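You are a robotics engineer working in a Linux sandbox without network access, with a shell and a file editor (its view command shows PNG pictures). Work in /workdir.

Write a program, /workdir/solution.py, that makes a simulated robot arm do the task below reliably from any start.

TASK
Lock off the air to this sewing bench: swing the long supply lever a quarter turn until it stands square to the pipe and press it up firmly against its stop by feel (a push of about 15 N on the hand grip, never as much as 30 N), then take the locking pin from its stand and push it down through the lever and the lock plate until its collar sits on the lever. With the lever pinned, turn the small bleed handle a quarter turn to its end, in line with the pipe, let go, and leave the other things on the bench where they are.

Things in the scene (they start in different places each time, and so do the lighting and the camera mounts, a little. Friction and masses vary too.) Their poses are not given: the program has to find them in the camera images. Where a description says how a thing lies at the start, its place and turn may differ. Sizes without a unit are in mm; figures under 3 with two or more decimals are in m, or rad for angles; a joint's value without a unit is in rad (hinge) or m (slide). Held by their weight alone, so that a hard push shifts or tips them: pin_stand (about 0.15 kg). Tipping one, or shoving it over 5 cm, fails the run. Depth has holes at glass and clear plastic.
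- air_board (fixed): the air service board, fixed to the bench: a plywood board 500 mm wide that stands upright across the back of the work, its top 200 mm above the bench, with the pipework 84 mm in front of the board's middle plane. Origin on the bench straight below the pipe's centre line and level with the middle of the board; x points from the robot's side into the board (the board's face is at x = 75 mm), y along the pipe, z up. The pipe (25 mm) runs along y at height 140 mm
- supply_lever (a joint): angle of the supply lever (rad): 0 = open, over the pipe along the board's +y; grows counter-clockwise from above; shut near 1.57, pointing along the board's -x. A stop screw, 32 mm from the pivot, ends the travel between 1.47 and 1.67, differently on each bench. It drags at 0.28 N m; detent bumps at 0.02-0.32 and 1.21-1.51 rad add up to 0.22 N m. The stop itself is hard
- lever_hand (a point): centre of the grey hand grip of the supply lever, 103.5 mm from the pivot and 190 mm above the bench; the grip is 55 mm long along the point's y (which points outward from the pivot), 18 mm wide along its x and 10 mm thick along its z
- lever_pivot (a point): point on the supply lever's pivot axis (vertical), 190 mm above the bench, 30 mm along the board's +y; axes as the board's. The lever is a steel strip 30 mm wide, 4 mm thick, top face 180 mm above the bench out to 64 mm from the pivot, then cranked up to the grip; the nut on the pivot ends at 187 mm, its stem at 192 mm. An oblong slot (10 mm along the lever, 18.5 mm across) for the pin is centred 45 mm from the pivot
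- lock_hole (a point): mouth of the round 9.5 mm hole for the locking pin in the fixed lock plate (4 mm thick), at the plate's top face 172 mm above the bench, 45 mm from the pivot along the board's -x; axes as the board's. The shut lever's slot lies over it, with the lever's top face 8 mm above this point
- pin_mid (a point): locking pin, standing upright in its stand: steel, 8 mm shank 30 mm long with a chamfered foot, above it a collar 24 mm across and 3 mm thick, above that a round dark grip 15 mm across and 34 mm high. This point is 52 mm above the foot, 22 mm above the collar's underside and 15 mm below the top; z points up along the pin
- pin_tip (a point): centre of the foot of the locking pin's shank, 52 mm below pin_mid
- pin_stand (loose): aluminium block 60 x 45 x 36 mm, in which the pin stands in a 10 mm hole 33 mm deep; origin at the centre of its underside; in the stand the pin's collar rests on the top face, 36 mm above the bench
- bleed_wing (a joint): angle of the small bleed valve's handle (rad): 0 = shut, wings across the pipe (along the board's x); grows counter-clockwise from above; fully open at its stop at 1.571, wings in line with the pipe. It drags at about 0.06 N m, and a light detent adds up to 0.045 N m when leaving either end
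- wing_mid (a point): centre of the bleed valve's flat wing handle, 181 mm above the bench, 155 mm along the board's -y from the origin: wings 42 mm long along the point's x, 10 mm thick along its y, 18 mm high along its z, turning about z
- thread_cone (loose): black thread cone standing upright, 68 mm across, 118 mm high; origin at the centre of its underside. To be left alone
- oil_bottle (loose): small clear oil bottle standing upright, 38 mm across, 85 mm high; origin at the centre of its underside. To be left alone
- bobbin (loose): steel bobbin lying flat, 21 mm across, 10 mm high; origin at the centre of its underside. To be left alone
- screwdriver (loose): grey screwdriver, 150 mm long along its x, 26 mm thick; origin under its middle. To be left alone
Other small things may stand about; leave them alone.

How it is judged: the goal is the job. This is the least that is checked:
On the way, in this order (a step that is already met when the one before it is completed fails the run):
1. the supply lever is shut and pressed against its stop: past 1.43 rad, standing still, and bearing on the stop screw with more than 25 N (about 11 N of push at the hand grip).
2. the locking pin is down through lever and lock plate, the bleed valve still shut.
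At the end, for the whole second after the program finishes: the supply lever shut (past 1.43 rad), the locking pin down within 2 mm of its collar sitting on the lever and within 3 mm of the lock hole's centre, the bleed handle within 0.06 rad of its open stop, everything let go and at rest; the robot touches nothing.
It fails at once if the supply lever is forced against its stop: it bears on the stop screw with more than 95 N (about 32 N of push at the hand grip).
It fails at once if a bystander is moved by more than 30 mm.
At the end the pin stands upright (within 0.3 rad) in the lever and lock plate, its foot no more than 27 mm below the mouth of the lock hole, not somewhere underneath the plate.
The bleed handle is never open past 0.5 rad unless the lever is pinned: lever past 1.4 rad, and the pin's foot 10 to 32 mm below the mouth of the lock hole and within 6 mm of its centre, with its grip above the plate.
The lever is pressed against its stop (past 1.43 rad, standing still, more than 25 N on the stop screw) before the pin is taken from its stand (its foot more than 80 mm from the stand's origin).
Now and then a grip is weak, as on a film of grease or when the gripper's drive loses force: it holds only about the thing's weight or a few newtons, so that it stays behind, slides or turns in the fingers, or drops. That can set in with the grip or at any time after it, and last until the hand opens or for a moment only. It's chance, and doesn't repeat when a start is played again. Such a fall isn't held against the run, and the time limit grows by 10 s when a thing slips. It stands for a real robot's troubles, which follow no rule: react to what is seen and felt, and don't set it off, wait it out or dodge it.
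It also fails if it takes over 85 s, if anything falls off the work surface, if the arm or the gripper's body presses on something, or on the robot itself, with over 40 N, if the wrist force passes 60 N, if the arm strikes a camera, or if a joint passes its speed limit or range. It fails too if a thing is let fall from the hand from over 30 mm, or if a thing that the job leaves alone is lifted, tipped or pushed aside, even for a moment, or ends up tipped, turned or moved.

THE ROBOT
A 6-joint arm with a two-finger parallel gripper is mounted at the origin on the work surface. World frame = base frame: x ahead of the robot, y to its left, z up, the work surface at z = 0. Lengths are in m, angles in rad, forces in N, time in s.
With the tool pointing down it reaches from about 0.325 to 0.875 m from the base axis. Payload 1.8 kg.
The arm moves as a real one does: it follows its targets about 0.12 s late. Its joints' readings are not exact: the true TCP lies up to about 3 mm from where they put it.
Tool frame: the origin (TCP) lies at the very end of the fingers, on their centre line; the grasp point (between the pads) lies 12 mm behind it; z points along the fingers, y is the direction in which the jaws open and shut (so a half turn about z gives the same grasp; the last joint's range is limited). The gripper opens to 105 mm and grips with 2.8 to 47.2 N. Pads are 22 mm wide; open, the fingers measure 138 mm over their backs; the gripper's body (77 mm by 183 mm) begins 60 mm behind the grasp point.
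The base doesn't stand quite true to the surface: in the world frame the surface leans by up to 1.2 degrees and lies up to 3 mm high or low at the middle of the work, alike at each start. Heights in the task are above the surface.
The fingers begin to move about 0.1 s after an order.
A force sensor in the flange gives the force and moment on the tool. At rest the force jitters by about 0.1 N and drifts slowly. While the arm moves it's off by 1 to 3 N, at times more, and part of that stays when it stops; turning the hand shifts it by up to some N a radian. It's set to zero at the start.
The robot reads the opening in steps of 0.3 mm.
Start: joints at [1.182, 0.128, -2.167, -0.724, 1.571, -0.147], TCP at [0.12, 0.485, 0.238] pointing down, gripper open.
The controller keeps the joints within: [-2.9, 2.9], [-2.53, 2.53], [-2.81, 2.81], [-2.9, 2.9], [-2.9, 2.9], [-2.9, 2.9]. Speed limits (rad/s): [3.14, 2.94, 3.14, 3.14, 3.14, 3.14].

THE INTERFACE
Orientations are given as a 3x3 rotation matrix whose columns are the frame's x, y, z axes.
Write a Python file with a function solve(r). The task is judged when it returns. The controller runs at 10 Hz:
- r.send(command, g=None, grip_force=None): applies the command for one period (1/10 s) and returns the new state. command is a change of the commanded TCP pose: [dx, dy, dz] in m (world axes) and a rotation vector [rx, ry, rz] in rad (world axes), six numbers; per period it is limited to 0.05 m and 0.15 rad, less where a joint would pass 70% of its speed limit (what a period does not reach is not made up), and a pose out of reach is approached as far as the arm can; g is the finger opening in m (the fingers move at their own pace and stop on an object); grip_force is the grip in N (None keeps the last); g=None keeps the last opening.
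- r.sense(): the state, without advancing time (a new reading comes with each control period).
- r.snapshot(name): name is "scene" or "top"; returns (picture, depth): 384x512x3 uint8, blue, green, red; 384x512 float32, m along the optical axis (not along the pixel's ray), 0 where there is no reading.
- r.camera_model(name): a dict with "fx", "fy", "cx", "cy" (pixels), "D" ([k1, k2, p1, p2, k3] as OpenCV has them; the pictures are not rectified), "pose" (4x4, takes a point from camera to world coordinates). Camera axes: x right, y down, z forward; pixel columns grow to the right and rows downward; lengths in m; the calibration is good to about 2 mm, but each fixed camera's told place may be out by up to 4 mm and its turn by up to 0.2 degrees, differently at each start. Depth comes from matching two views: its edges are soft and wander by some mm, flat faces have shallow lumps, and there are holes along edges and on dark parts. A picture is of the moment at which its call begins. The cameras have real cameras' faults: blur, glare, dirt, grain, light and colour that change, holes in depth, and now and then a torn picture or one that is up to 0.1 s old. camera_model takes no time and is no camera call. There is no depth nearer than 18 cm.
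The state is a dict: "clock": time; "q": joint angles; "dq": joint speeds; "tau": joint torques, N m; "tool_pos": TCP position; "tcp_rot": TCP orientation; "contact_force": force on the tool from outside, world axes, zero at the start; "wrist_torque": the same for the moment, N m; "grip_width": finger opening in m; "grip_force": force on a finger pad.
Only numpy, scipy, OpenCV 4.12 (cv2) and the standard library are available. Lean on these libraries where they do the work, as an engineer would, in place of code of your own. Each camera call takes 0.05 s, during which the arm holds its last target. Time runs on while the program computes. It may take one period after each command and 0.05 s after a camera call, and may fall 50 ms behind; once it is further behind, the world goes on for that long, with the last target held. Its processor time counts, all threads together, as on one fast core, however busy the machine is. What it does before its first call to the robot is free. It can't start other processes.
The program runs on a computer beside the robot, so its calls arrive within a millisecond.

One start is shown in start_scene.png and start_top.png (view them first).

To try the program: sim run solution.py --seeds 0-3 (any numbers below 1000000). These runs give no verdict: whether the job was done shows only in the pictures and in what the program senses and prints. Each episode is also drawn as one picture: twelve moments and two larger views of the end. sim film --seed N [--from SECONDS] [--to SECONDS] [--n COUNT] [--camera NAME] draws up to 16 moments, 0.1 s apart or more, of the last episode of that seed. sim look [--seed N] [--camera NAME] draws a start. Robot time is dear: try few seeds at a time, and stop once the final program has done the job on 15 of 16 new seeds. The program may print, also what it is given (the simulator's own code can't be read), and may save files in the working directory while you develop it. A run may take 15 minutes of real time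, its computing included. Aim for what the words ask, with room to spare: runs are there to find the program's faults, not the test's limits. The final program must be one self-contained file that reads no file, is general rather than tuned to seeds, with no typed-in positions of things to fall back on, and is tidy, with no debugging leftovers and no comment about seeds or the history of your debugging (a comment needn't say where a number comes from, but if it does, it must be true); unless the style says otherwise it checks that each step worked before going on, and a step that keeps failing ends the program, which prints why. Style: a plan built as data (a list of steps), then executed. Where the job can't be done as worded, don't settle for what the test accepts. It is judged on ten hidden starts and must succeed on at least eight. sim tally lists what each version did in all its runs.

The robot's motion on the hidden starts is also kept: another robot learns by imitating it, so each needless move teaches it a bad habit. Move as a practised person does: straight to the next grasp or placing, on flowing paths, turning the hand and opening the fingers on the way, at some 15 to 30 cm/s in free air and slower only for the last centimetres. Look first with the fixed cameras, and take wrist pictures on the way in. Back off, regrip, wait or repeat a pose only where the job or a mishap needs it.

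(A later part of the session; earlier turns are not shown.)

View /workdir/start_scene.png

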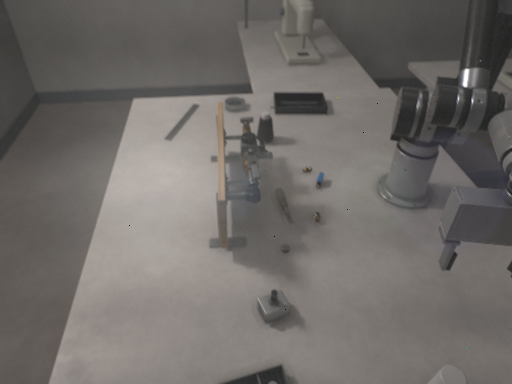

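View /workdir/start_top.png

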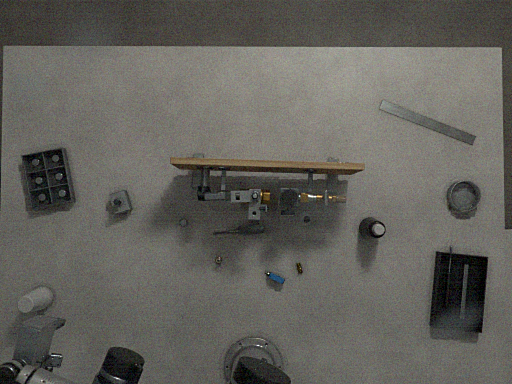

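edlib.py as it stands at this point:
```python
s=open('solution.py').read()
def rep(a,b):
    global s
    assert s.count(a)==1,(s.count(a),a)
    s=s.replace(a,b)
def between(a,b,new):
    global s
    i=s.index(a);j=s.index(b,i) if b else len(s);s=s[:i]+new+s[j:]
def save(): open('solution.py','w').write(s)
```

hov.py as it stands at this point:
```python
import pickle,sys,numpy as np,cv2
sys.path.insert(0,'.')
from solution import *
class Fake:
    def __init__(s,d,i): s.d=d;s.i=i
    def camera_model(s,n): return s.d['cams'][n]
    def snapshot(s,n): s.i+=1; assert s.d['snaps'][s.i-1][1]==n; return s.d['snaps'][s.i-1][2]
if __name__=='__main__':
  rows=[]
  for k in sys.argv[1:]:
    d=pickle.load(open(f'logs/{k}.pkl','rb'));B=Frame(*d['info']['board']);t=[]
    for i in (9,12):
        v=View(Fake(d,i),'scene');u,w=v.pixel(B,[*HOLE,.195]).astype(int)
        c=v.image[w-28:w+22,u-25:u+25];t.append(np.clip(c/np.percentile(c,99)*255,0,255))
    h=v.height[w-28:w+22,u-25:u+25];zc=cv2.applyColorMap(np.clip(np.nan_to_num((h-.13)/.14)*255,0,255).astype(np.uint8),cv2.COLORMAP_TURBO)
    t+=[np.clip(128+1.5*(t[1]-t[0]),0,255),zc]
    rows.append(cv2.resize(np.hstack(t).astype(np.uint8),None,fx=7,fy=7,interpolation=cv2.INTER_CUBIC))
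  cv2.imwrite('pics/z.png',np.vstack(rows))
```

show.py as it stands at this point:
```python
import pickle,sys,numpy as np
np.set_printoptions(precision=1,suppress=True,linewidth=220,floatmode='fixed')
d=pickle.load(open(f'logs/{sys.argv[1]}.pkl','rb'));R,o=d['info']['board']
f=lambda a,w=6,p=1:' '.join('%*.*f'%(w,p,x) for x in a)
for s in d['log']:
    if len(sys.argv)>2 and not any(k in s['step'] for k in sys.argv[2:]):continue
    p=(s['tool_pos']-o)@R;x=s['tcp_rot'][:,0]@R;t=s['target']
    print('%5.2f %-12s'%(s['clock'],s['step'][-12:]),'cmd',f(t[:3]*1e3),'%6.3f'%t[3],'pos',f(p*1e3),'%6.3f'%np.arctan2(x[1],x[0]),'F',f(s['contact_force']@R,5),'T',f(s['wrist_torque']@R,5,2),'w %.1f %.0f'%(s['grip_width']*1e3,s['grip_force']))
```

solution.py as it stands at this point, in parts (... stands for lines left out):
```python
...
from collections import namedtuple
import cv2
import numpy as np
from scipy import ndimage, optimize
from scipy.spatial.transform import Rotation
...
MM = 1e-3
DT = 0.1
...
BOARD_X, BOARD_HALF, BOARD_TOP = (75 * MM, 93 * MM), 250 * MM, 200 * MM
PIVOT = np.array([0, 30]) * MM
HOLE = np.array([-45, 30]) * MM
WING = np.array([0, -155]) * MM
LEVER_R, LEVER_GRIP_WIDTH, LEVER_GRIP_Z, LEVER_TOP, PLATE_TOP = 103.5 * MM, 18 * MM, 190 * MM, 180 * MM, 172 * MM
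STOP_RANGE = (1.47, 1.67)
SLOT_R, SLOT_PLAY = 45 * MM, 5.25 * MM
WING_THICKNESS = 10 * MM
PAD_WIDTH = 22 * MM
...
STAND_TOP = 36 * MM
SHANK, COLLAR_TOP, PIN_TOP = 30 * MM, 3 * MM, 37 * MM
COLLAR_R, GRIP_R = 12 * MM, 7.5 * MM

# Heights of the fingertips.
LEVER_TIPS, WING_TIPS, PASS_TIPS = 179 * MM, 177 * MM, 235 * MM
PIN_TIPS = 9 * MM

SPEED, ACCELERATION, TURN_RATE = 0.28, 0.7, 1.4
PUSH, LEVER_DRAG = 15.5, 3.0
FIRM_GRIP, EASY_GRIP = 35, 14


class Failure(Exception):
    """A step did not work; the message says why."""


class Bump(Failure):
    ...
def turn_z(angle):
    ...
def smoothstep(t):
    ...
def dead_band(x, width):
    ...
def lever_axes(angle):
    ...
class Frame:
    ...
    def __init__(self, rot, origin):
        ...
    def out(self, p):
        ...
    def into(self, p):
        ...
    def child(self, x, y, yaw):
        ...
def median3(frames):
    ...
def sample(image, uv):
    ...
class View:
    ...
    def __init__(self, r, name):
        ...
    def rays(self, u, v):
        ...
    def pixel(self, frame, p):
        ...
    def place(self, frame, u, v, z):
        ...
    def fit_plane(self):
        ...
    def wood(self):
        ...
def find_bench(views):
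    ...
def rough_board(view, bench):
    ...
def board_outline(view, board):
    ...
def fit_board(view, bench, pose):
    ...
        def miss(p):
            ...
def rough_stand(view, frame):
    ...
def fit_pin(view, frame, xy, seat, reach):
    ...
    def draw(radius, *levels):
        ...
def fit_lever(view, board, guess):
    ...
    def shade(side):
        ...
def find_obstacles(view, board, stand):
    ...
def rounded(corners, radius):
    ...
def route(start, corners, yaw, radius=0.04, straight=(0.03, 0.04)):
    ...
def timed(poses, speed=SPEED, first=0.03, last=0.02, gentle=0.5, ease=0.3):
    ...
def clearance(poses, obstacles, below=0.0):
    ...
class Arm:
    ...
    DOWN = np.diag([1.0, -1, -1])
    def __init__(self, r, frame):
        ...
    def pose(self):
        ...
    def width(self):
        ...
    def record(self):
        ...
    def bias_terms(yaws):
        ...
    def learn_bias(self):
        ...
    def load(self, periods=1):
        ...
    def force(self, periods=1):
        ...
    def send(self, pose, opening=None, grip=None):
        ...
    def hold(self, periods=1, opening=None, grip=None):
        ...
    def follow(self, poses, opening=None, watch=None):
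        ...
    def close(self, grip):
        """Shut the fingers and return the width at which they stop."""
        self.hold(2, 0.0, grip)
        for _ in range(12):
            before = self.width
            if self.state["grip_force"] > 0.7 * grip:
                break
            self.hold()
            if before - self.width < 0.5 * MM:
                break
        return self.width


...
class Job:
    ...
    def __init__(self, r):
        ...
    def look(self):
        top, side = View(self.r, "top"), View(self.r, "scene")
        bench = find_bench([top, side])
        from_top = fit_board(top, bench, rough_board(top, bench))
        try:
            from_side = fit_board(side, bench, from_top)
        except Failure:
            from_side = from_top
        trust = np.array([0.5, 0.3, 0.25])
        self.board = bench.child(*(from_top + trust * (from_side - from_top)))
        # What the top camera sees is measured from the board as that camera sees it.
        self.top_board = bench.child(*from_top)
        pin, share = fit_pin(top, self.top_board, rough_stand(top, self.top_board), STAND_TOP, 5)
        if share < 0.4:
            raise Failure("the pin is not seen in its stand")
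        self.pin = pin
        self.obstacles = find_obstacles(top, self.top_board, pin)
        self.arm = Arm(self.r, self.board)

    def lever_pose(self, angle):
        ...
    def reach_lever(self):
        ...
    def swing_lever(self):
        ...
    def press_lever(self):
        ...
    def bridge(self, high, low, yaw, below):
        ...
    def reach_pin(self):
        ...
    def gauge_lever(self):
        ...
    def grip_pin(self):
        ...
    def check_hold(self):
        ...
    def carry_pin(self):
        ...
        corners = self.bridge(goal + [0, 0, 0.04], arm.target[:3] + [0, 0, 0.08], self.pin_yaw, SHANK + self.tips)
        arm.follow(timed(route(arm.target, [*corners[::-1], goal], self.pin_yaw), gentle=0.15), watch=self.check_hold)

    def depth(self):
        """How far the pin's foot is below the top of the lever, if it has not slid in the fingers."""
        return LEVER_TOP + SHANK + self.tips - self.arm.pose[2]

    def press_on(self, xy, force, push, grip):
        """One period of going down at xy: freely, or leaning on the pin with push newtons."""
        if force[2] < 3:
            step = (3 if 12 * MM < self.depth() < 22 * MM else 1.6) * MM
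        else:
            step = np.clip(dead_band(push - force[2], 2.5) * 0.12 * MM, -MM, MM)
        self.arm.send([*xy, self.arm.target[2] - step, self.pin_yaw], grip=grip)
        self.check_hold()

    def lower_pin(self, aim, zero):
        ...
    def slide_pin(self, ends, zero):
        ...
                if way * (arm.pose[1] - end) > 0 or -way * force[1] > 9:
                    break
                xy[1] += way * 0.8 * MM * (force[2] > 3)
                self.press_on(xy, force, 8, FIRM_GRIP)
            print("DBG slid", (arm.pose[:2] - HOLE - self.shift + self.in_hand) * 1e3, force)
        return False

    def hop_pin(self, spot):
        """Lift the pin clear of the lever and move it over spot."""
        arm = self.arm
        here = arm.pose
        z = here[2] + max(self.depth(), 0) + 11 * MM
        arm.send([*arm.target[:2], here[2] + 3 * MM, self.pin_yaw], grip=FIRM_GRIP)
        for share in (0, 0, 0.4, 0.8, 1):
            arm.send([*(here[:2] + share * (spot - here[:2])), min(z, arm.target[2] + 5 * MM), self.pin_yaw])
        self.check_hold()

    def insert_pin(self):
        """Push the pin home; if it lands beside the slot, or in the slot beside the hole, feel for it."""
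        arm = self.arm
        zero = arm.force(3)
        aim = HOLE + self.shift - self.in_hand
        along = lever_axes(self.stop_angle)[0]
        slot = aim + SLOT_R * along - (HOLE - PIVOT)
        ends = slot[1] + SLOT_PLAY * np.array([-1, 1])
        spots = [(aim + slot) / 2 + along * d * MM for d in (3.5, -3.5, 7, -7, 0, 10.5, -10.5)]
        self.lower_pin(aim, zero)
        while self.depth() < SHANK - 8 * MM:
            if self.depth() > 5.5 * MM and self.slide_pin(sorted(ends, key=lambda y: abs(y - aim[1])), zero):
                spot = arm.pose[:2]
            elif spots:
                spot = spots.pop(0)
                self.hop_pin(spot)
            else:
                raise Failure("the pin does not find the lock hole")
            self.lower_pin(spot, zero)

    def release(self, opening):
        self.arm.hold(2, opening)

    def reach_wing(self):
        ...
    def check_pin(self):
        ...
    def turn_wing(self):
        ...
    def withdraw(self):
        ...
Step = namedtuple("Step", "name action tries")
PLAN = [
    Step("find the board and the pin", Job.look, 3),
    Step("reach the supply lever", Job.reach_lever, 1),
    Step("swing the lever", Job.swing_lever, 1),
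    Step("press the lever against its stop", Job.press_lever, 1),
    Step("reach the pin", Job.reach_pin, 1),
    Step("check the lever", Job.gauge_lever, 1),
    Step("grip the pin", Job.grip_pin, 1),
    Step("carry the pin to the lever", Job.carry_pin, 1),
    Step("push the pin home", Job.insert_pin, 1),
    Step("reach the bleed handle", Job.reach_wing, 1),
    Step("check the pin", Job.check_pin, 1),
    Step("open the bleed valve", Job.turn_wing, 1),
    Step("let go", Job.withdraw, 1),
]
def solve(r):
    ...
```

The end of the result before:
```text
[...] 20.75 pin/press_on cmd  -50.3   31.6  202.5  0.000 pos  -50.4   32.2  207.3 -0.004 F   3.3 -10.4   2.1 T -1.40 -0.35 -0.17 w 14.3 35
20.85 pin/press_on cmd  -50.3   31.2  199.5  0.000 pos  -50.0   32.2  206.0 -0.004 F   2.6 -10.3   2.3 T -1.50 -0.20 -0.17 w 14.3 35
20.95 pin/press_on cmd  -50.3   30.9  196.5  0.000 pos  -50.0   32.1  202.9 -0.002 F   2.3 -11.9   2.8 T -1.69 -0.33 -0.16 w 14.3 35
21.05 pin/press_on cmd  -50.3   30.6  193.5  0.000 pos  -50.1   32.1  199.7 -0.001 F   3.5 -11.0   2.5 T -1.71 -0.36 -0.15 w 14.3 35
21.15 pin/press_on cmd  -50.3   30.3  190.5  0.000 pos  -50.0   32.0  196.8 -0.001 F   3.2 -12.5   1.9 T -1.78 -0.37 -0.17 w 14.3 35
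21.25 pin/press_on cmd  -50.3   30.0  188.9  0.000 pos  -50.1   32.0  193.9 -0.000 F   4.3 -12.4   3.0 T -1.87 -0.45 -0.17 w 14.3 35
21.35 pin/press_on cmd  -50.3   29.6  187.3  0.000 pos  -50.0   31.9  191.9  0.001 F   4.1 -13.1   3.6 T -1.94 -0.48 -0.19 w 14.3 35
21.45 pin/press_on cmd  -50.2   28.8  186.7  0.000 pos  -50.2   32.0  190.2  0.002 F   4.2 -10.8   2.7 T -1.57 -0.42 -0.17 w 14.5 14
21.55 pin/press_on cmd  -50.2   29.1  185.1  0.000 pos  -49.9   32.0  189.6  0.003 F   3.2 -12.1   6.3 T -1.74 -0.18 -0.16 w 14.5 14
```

```bash
cd /workdir; cat > ed4.py <<'E'
from edlib import *
between('    def press_on','    def hop_pin','''    def press_on(self, xy, force):
        """One period of going down at xy: freely, or leaning on the pin."""
        if force[2] < 3:
            step = (3 if 12 * MM < self.depth() < 22 * MM else 1.6) * MM
        else:
            step = np.clip(dead_band(13 - force[2], 6) * 0.15 * MM, -MM, MM)
        self.arm.send([*xy, self.arm.target[2] - step, self.pin_yaw])
        self.check_hold()

    def lower_pin(self, aim, zero):
        """Go down at aim, giving way to whatever pushes the pin aside, until it goes no further."""
        arm = self.arm
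        trim, give = np.zeros(2), np.zeros(2)
        reached, stalled = -1.0, 0
        while stalled < 9:
            depth, force = self.depth(), arm.force() - zero
            if depth > SHANK - 4 * MM and force[2] > 6:
                break
            if depth > SHANK + self.tips + 2 * MM:
                raise Failure("the pin's collar was not felt on the lever")
            reached, stalled = (depth, 0) if depth > reached + 0.7 * MM else (reached, stalled + 1)
            aside = np.linalg.norm(force[:2])
            if force[2] > 3:
                # The joints stick, so the target has to lead the hand by some millimetres.
                if aside > 1.2 and np.linalg.norm(give) < 6 * MM:
                    give += force[:2] / aside * MM
            elif give.any():
                aim, give, trim, stalled = arm.pose[:2] + 0.1 * give, 0 * give, 0 * trim, 0
            elif aside > 2.5:
                aim = aim + np.clip(dead_band(force[:2], 2) * 0.2 * MM, -0.7 * MM, 0.7 * MM)
            else:
                trim = 0.5 * trim + np.clip(0.4 * (aim - arm.pose[:2]), -0.7 * MM, 0.7 * MM)
            self.press_on(aim + trim + give, force)
        print("DBG lowered %.1f" % arm.state["clock"], (arm.pose[:2] - HOLE - self.shift + self.in_hand) * 1e3, depth * 1e3, force)

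    def slide_pin(self, ends, zero):
        """Slide the pin's foot along the slot to each of the ends (values of y); True when it drops."""
        arm = self.arm
        level, xy = self.depth(), arm.target[:2].copy()
        for end in ends:
            way = np.sign(end - arm.pose[1])
            xy[1] = arm.pose[1] + way * 2 * MM
            for _ in range(22):
                force = arm.force() - zero
                if self.depth() > level + 1.2 * MM or force[2] < 2:
                    print("DBG dropped")
                    return True
                if way * (arm.pose[1] - end) > 0 or -way * force[1] > 10:
                    break
                xy[1] += way * 0.7 * MM
                self.press_on(xy, force)
            print("DBG slid", (arm.pose[:2] - HOLE - self.shift + self.in_hand) * 1e3, force)
        return False

''')
rep(', self.pin_yaw], grip=FIRM_GRIP)\n        for share',', self.pin_yaw])\n        for share')
rep('FIRM_GRIP, EASY_GRIP = 35, 14\n','''FIRM_GRIP = 35
# Measured in this cell: how much further along x the arm finds the pin than the top camera puts it,
# as an offset and a share of the pin's distance from the lock hole along y.
PIN_OFFSET, PIN_TWIST = 0.9 * MM, -0.0047
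''')
rep('        self.pin = pin\n','        self.pin = pin + [PIN_OFFSET + PIN_TWIST * (pin[1] - HOLE[1]), 0]\n')
rep('for d in (3.5, -3.5, 7, -7, 0, 10.5, -10.5)]','for d in (3, -3, 6, -6, 0, 9, -9)]')
rep('''        while self.depth() < SHANK - 8 * MM:
''','''        for _ in range(12):
            if self.depth() > SHANK - 8 * MM:
                return
''')
rep('''            else:
                raise Failure("the pin does not find the lock hole")
            self.lower_pin(spot, zero)
''','''            else:
                break
            self.lower_pin(spot, zero)
        raise Failure("the pin does not find the lock hole")
''')
save()
E
python3 ed4.py
python3 - <<'E'
s=open('/workdir/test_ins.txt').read()
s=s.replace("arm.hold(2,0,FIRM_GRIP)","arm.send(arm.pose+[0,0,.002,0]);arm.hold(1);p0=arm.target.copy()\n            for z in np.arange(.004,.036,.004): arm.send(p0+[0.001,0,z,0])\n            arm.hold(1)")
open('/workdir/test_ins.txt','w').write(s)
E
(cat solution.py; echo "OFFS=[(0,0),(2.5,0),(-2.5,0),(0,3),(0,-3),(4.5,0),(-4.5,0)]"; cat test_ins.txt wrap.txt) > dev.py; sim run dev.py --seeds 10,1 | grep -v "DBG step"
```

```text
seed 10: ran (55.75 s)
  peaks (forces smoothed over 0.04 s; joint_speed as a share of its limit): {'wrist_N': 26.6, 'joint_speed': 0.46}
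  printed:
    DBG push 14.887438866367013 1.642984804673509 1.6932449869162933 0.021165000000000003
    DBG yaw 1.1102230246251565e-15 0.012
    DBG lever seen 1.638984804673509 1.642984804673509
    DBG shift [ 0.07 -1.02]
    --- off (0, 0) t 14.55
    DBG lowered 16.9 [0.5  0.44] 31.192372708103488 [-0.89 -0.    6.68]
    took 2.3
    --- off (2.5, 0) t 18.85
    DBG lowered 20.6 [0.74 0.69] 1.7559787446088937 [ 1.05  0.84 13.06]
    DBG lowered 24.4 [-2.99 -0.21] 31.23814394251828 [-1.29 -0.41  9.97]
    took 5.5
    --- off (-2.5, 0) t 26.35
    DBG lowered 28.9 [2.96 0.74] 31.286938426443534 [-2.53  0.17 11.62]
    took 2.5
    --- off (0, 3) t 30.85
    DBG lowered 34.1 [ 0.11 -2.69] 31.251436895467304 [-2.22 -0.39 10.38]
    took 3.3
    --- off (0, -3) t 36.15
    DBG lowered 39.0 [ 0.99 -0.13] 9.912489377094186 [-1.78  0.6  13.7 ]
    DBG dropped
    DBG lowered 40.8 [0.72 2.23] 31.272204057242348 [-7.42  3.8  14.34]
    took 4.6
    --- off (4.5, 0) t 42.75
    DBG lowered 44.5 [-0.27  0.7 ] 1.512089305856612 [ 2.41  0.23 11.36]
    DBG lowered 48.8 [-3.38  1.17] 31.24768517972748 [-10.54  -5.87  18.17]
    took 6.0
    --- off (-4.5, 0) t 50.75
    DBG lowered 54.1 [ 5.14 -0.08] 31.235285723181793 [-1.65 -0.25  8.26]
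    took 3.4
    The air is locked off and the bleed valve is open.
    LOG 0b4b
seed 1: ran (63.75 s)
  peaks (forces smoothed over 0.04 s; joint_speed as a share of its limit): {'wrist_N': 29.92, 'joint_speed': 0.47}
  printed:
    DBG push 15.570962663821305 1.6069784864120462 1.6571647539735717 0.021165000000000003
    DBG yaw 1.1102230246251565e-15 0.012
    DBG lever seen 1.5889784864120462 1.6069784864120462
    DBG shift [ 0.05 -2.62]
    --- off (0, 0) t 13.85
    DBG lowered 16.1 [ 1.31 -0.01] 29.811528557864758 [-8.99  1.49 15.93]
    took 2.3
    --- off (2.5, 0) t 18.15
    DBG lowered 20.6 [ 0.37 -0.01] 0.7585540415407932 [ 0.81  0.22 16.  ]
    DBG lowered 23.6 [-1.58 -0.87] 29.8370509255487 [-9.33  4.75 17.12]
    took 5.5
    --- off (-2.5, 0) t 25.65
    DBG lowered 28.1 [2.43 1.14] 29.76918141500917 [-1.32 -3.25 10.39]
    took 2.4
    --- off (0, 3) t 30.05
    DBG lowered 32.6 [-0.25  1.05] 8.250193305317872 [ 0.06  0.61 10.12]
    DBG slid [0.47 4.52] [ -1.53 -10.02  14.37]
    DBG dropped
    DBG lowered 36.0 [-0.71 -1.13] 10.49104687522831 [-0.65  0.64 15.89]
    DBG slid [-0.51  0.68] [ -0.67 -10.45  15.78]
    DBG dropped
    DBG lowered 38.6 [ 0.98 -2.28] 29.859209008139736 [-6.   -1.12 15.15]
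    took 8.6
    --- off (0, -3) t 40.65
    DBG lowered 43.5 [-0.02 -0.11] 8.426538573631348 [ 0.67 -0.27 15.75]
    DBG dropped
    DBG lowered 45.6 [1.87 2.3 ] 29.561634824633252 [-12.33   5.64  11.43]
    took 5.0
    --- off (4.5, 0) t 47.65
    DBG lowered 49.4 [-0.74  0.71] 0.22320809416467857 [ 2.64 -1.2  13.01]
    DBG lowered 52.5 [-2.57 -0.54] 29.655817512208944 [-12.74   4.35  15.81]
    took 4.8
    --- off (-4.5, 0) t 54.45
    DBG lowered 56.6 [-0.38 -0.09] 0.5595469586537061 [ 1.7  -0.22 15.99]
    DBG lowered 59.1 [-3.64 -0.41] 0.18165232289638067 [ 3.26 -1.43 13.32]
    DBG lowered 62.1 [ 4.08 -0.51] 29.810835379748074 [-1.35  0.75  8.9 ]
    took 7.7
    The air is locked off and the bleed valve is open.
    LOG e949
seed 1 drawn, picture: /workdir/pics/film_36_1.png
seed 10 drawn, picture: /workdir/pics/film_36_10.png
2 run
```

```bash
cd /workdir; cat > chk.py <<'E'
import pickle,glob,os,numpy as np
from hov import *
np.set_printoptions(precision=1,suppress=True,linewidth=200,floatmode='fixed')
T=[]
for f in sorted(glob.glob('logs/*.pkl'),key=os.path.getmtime):
    d=pickle.load(open(f,'rb'));I=d['info'];TB=Frame(*I['top_board'])
    g=[(s['clock'],s['grip_force']) for s in d['log'] if 'carry' in s['step'] or 'insert' in s['step']]
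    tops=[i for i,s in enumerate(d['snaps']) if s[1]=='top'][::3];o=[]
    for i in tops[1:3]:
        v=View(Fake(d,i),'top');u,w=v.pixel(TB,[*HOLE,.212]).round().astype(int)
        h=v.height[w-3:w+4,u-3:u+4]*1e3;ref=sample(v.height,v.pixel(TB,[[x,.03,.18] for x in np.linspace(-.02,.005,8)])[None])*1e3
        o+=[np.nanpercentile(h,80),np.nanmedian(ref),np.isnan(h).mean()*100,fit_pin(v,TB,HOLE,LEVER_TOP,1.5)[1]*100]
        c=v.image[w-15:w+15,u-15:u+15];T.append(cv2.resize(np.clip(c/np.percentile(c,99)*255,0,255).astype(np.uint8),None,fx=6,fy=6,interpolation=cv2.INTER_CUBIC))
    print(f[5:9],np.array(o),'grip',np.unique(np.round([x[1] for x in g])))
T+=[T[0]*0]*(-len(T)%8)
cv2.imwrite('pics/z.png',np.vstack([np.hstack(T[i:i+8]) for i in range(0,len(T),8)]))
E
python3 chk.py 2>&1 | grep -v -i warn
```

View /workdir/pics/z.png

```text
7cdd [167.4 183.4  34.7  40.0 202.2 183.5   0.0  63.5] grip [30.0]
f292 [171.5 182.3  16.3  21.5 199.8 183.5  18.4  68.0] grip [30.0]
e84f [167.2 182.5  32.7  21.9 436.5 427.8   0.0   9.8] grip [10.0 12.0 14.0 30.0]
6841 [163.1 184.9  46.9   7.7 203.5 185.4  10.2  77.4] grip [30.0]
6fa5 [165.7 181.1  32.7  28.8 199.0 181.2  18.4  40.8] grip [30.0]
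bc8d [176.0 180.4  38.8  40.8 197.0 181.8  24.5  52.4] grip [30.0]
db3d [171.8 179.7  24.5  21.2 202.3 182.6   2.0  50.4] grip [30.0]
6aed [172.9 181.4  18.4  31.3 202.2 181.1   2.0  29.4] grip [30.0]
74ef [164.5 180.0  26.5   0.0 444.8 190.2  14.3   6.8] grip [14.0 35.0]
0d1b [172.0 179.9  24.5  38.5 441.7 446.1   0.0   0.0] grip [14.0 35.0]
e063 [155.0 177.7  30.6  24.5 443.5 183.8   0.0  19.1] grip [14.0 22.0 24.0 35.0]
138a [163.1 184.2  59.2  52.4 387.5 182.9   6.1  13.9] grip [14.0 35.0]
07e7 [165.4 186.3  26.5  25.9 447.2 441.2   4.1  11.7] grip [14.0 35.0]
0b4b [174.8 183.0  18.4  20.1 450.2 437.3   0.0   9.6] grip [35.0]
e949 [162.6 176.8  42.9  65.5 444.9 447.2   0.0  30.4] grip [35.0]
```

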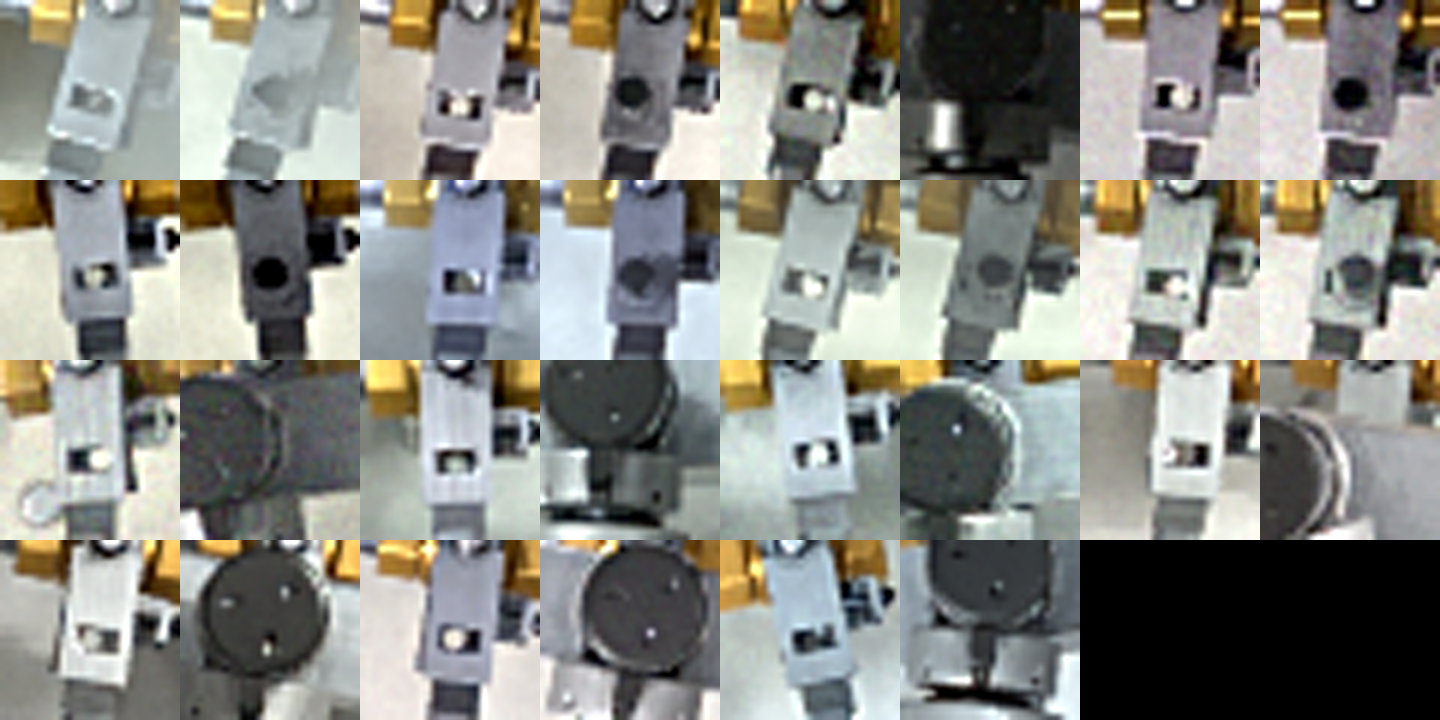

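```bash
cd /workdir; cat > br.py <<'E'
from hov import *
T=[]
for k,i in (('0d1b',12),('07e7',12),('138a',12)):
    d=pickle.load(open(f'logs/{k}.pkl','rb'));B=Frame(*d['info']['board']);v=View(Fake(d,i),'scene')
    t=d['snaps'][i][0];s=[s for s in d['log'] if s['clock']<=t][-1];p=B.into(s['tool_pos'])
    u,w=v.pixel(B,p+[0,0,.1]).astype(int);w=max(w,75)
    c=v.image[w-75:w+65,u-50:u+70];c=cv2.resize(np.clip(c/np.percentile(c,99)*255,0,255).astype(np.uint8),None,fx=5,fy=5,interpolation=cv2.INTER_CUBIC)
    for x in (0,-.04,-.08):
      for z in (0,.072,.12,.16):
        q=(v.pixel(B,p+[x,0,z])-[u-50,w-75]+.5)*5;cv2.circle(c,tuple(q.astype(int).tolist()),3,(0,0,255),-1)
    T.append(c)
cv2.imwrite('pics/z.png',np.hstack(T))
E
python3 br.py; python3 show.py 138a press | tail -14;python3 show.py db3d press | tail -16
```

View /workdir/pics/z.png

```text
25.35 pin/press_on cmd  -52.5   27.1  212.2  0.000 pos  -52.3   28.6  214.7  0.002 F   2.2   1.7  -0.5 T -0.07 -0.66  0.06 w 14.5 14
25.45 pin/press_on cmd  -52.4   27.1  210.6  0.000 pos  -52.4   28.6  213.7  0.002 F   2.6   1.7   0.1 T -0.05 -0.68  0.04 w 14.5 14
25.55 pin/press_on cmd  -52.3   27.1  209.0  0.000 pos  -52.5   28.6  212.1  0.002 F   2.5   2.7   0.9 T -0.08 -0.73  0.04 w 14.5 14
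25.65 pin/press_on cmd  -52.1   27.1  207.4  0.000 pos  -52.5   28.6  210.3  0.002 F   3.0   3.1   1.2 T -0.06 -0.78  0.05 w 14.5 14
25.75 pin/press_on cmd  -51.9   27.1  205.8  0.000 pos  -51.6   29.0  209.6  0.003 F   0.3   1.0   9.4 T -0.46 -0.30  0.05 w 14.5 14
25.85 pin/press_on cmd  -51.9   27.1  205.8  0.000 pos  -51.7   29.1  208.1  0.003 F   0.5   4.5  -0.9 T  0.30 -0.43  0.07 w 14.5 14
25.95 pin/press_on cmd  -51.9   27.1  202.8  0.000 pos  -52.5   28.8  206.2  0.003 F   2.0   5.5   0.7 T  0.52 -0.60  0.07 w 14.5 14
26.05 pin/press_on cmd  -51.9   27.3  199.8  0.000 pos  -52.3   28.9  204.4  0.003 F   1.6   5.2   0.8 T  0.46 -0.54  0.06 w 14.5 14
26.15 pin/press_on cmd  -51.9   27.5  196.8  0.000 pos  -52.1   28.6  201.3  0.002 F   3.2   6.1   1.7 T  0.85 -0.48  0.03 w 14.5 14
26.25 pin/press_on cmd  -51.6   27.8  193.8  0.000 pos  -51.8   28.5  198.0  0.001 F   2.0   6.6   1.7 T  1.07 -0.43  0.03 w 14.5 14
26.35 pin/press_on cmd  -51.6   28.1  192.2  0.000 pos  -51.7   28.5  195.0  0.001 F   1.4   7.0   1.1 T  1.03 -0.45  0.05 w 14.5 14
26.45 pin/press_on cmd  -51.6   28.4  190.6  0.000 pos  -51.5   28.6  192.8  0.001 F   1.7   7.0   0.7 T  0.96 -0.41  0.04 w 14.5 14
26.55 pin/press_on cmd  -51.6   28.8  189.0  0.000 pos  -51.4   28.7  191.2  0.001 F   1.6   6.2   1.0 T  0.88 -0.35  0.04 w 14.5 14
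26.65 pin/press_on cmd  -51.6   29.1  187.4  0.000 pos  -50.9   28.9  190.1  0.001 F  -0.6   5.2   7.0 T  0.55  0.01  0.05 w 14.5 14
 5.70 press_lever  cmd -102.4   44.8  179.0 -0.144 pos -102.5   47.0  179.2 -0.157 F  -2.6   4.3  -2.0 T  0.45  0.07  0.05 w 20.9 1
 5.80 press_lever  cmd -102.6   43.6  179.0 -0.132 pos -102.5   45.7  179.6 -0.145 F  -2.6   4.1  -1.3 T  0.39  0.13  0.06 w 20.9 1
 5.90 press_lever  cmd -102.8   42.4  179.0 -0.120 pos -102.6   44.4  179.7 -0.133 F  -2.3   4.0  -0.7 T  0.37  0.13  0.05 w 20.9 1
 6.00 press_lever  cmd -102.9   41.2  179.0 -0.108 pos -102.7   43.1  179.8 -0.122 F  -1.8   4.7  -1.5 T  0.37 -0.05  0.05 w 20.9 1
 6.10 press_lever  cmd -103.0   40.1  179.0 -0.098 pos -102.8   41.9  179.8 -0.110 F  -2.8   4.3  -1.3 T  0.38 -0.03  0.05 w 20.9 1
 6.20 press_lever  cmd -103.1   39.0  179.0 -0.087 pos -102.9   40.8  179.8 -0.099 F  -2.8   5.2  -1.4 T  0.44 -0.03  0.06 w 20.9 1
 6.30 press_lever  cmd -103.2   37.9  179.0 -0.076 pos -103.0   39.9  179.9 -0.088 F  -0.6   7.3  -3.4 T  0.88 -0.38  0.06 w 21.2 3
 6.40 press_lever  cmd -103.3   37.1  179.0 -0.069 pos -103.0   39.5  179.9 -0.078 F   1.6  10.0  -4.7 T  1.35 -0.75 -0.03 w 21.2 4
 6.50 press_lever  cmd -103.3   36.6  179.0 -0.063 pos -102.9   39.3  180.0 -0.070 F   3.1  12.3  -6.6 T  1.69 -1.14 -0.08 w 21.2 5
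 6.60 press_lever  cmd -103.3   36.3  179.0 -0.061 pos -102.9   39.2  180.0 -0.064 F   4.4  14.1  -7.2 T  1.96 -1.38 -0.11 w 21.2 6
 6.70 press_lever  cmd -103.3   36.1  179.0 -0.059 pos -102.9   39.1  180.0 -0.060 F   5.0  15.0  -7.9 T  2.10 -1.51 -0.12 w 21.2 6
 6.80 press_lever  cmd -103.3   36.1  179.0 -0.059 pos -102.9   39.1  180.0 -0.059 F   5.4  15.0  -8.4 T  2.15 -1.55 -0.14 w 21.2 6
 6.90 press_lever  cmd -103.3   36.1  179.0 -0.059 pos -102.9   39.1  180.0 -0.058 F   5.4  15.1  -8.3 T  2.16 -1.57 -0.13 w 21.2 7
 7.00 press_lever  cmd -103.3   36.1  179.0 -0.059 pos -102.9   39.1  180.0 -0.058 F   5.8  15.6  -8.4 T  2.17 -1.58 -0.14 w 21.2 7
 7.10 press_lever  cmd -103.3   36.1  179.0 -0.059 pos -102.9   39.1  180.0 -0.058 F   5.4  15.1  -8.4 T  2.17 -1.59 -0.15 w 21.2 7
 7.20 press_lever  cmd -103.3   36.1  179.0 -0.059 pos -102.8   37.4  180.1 -0.059 F  -3.1   2.5   0.5 T -0.02 -0.02  0.03 w 32.9 0
```

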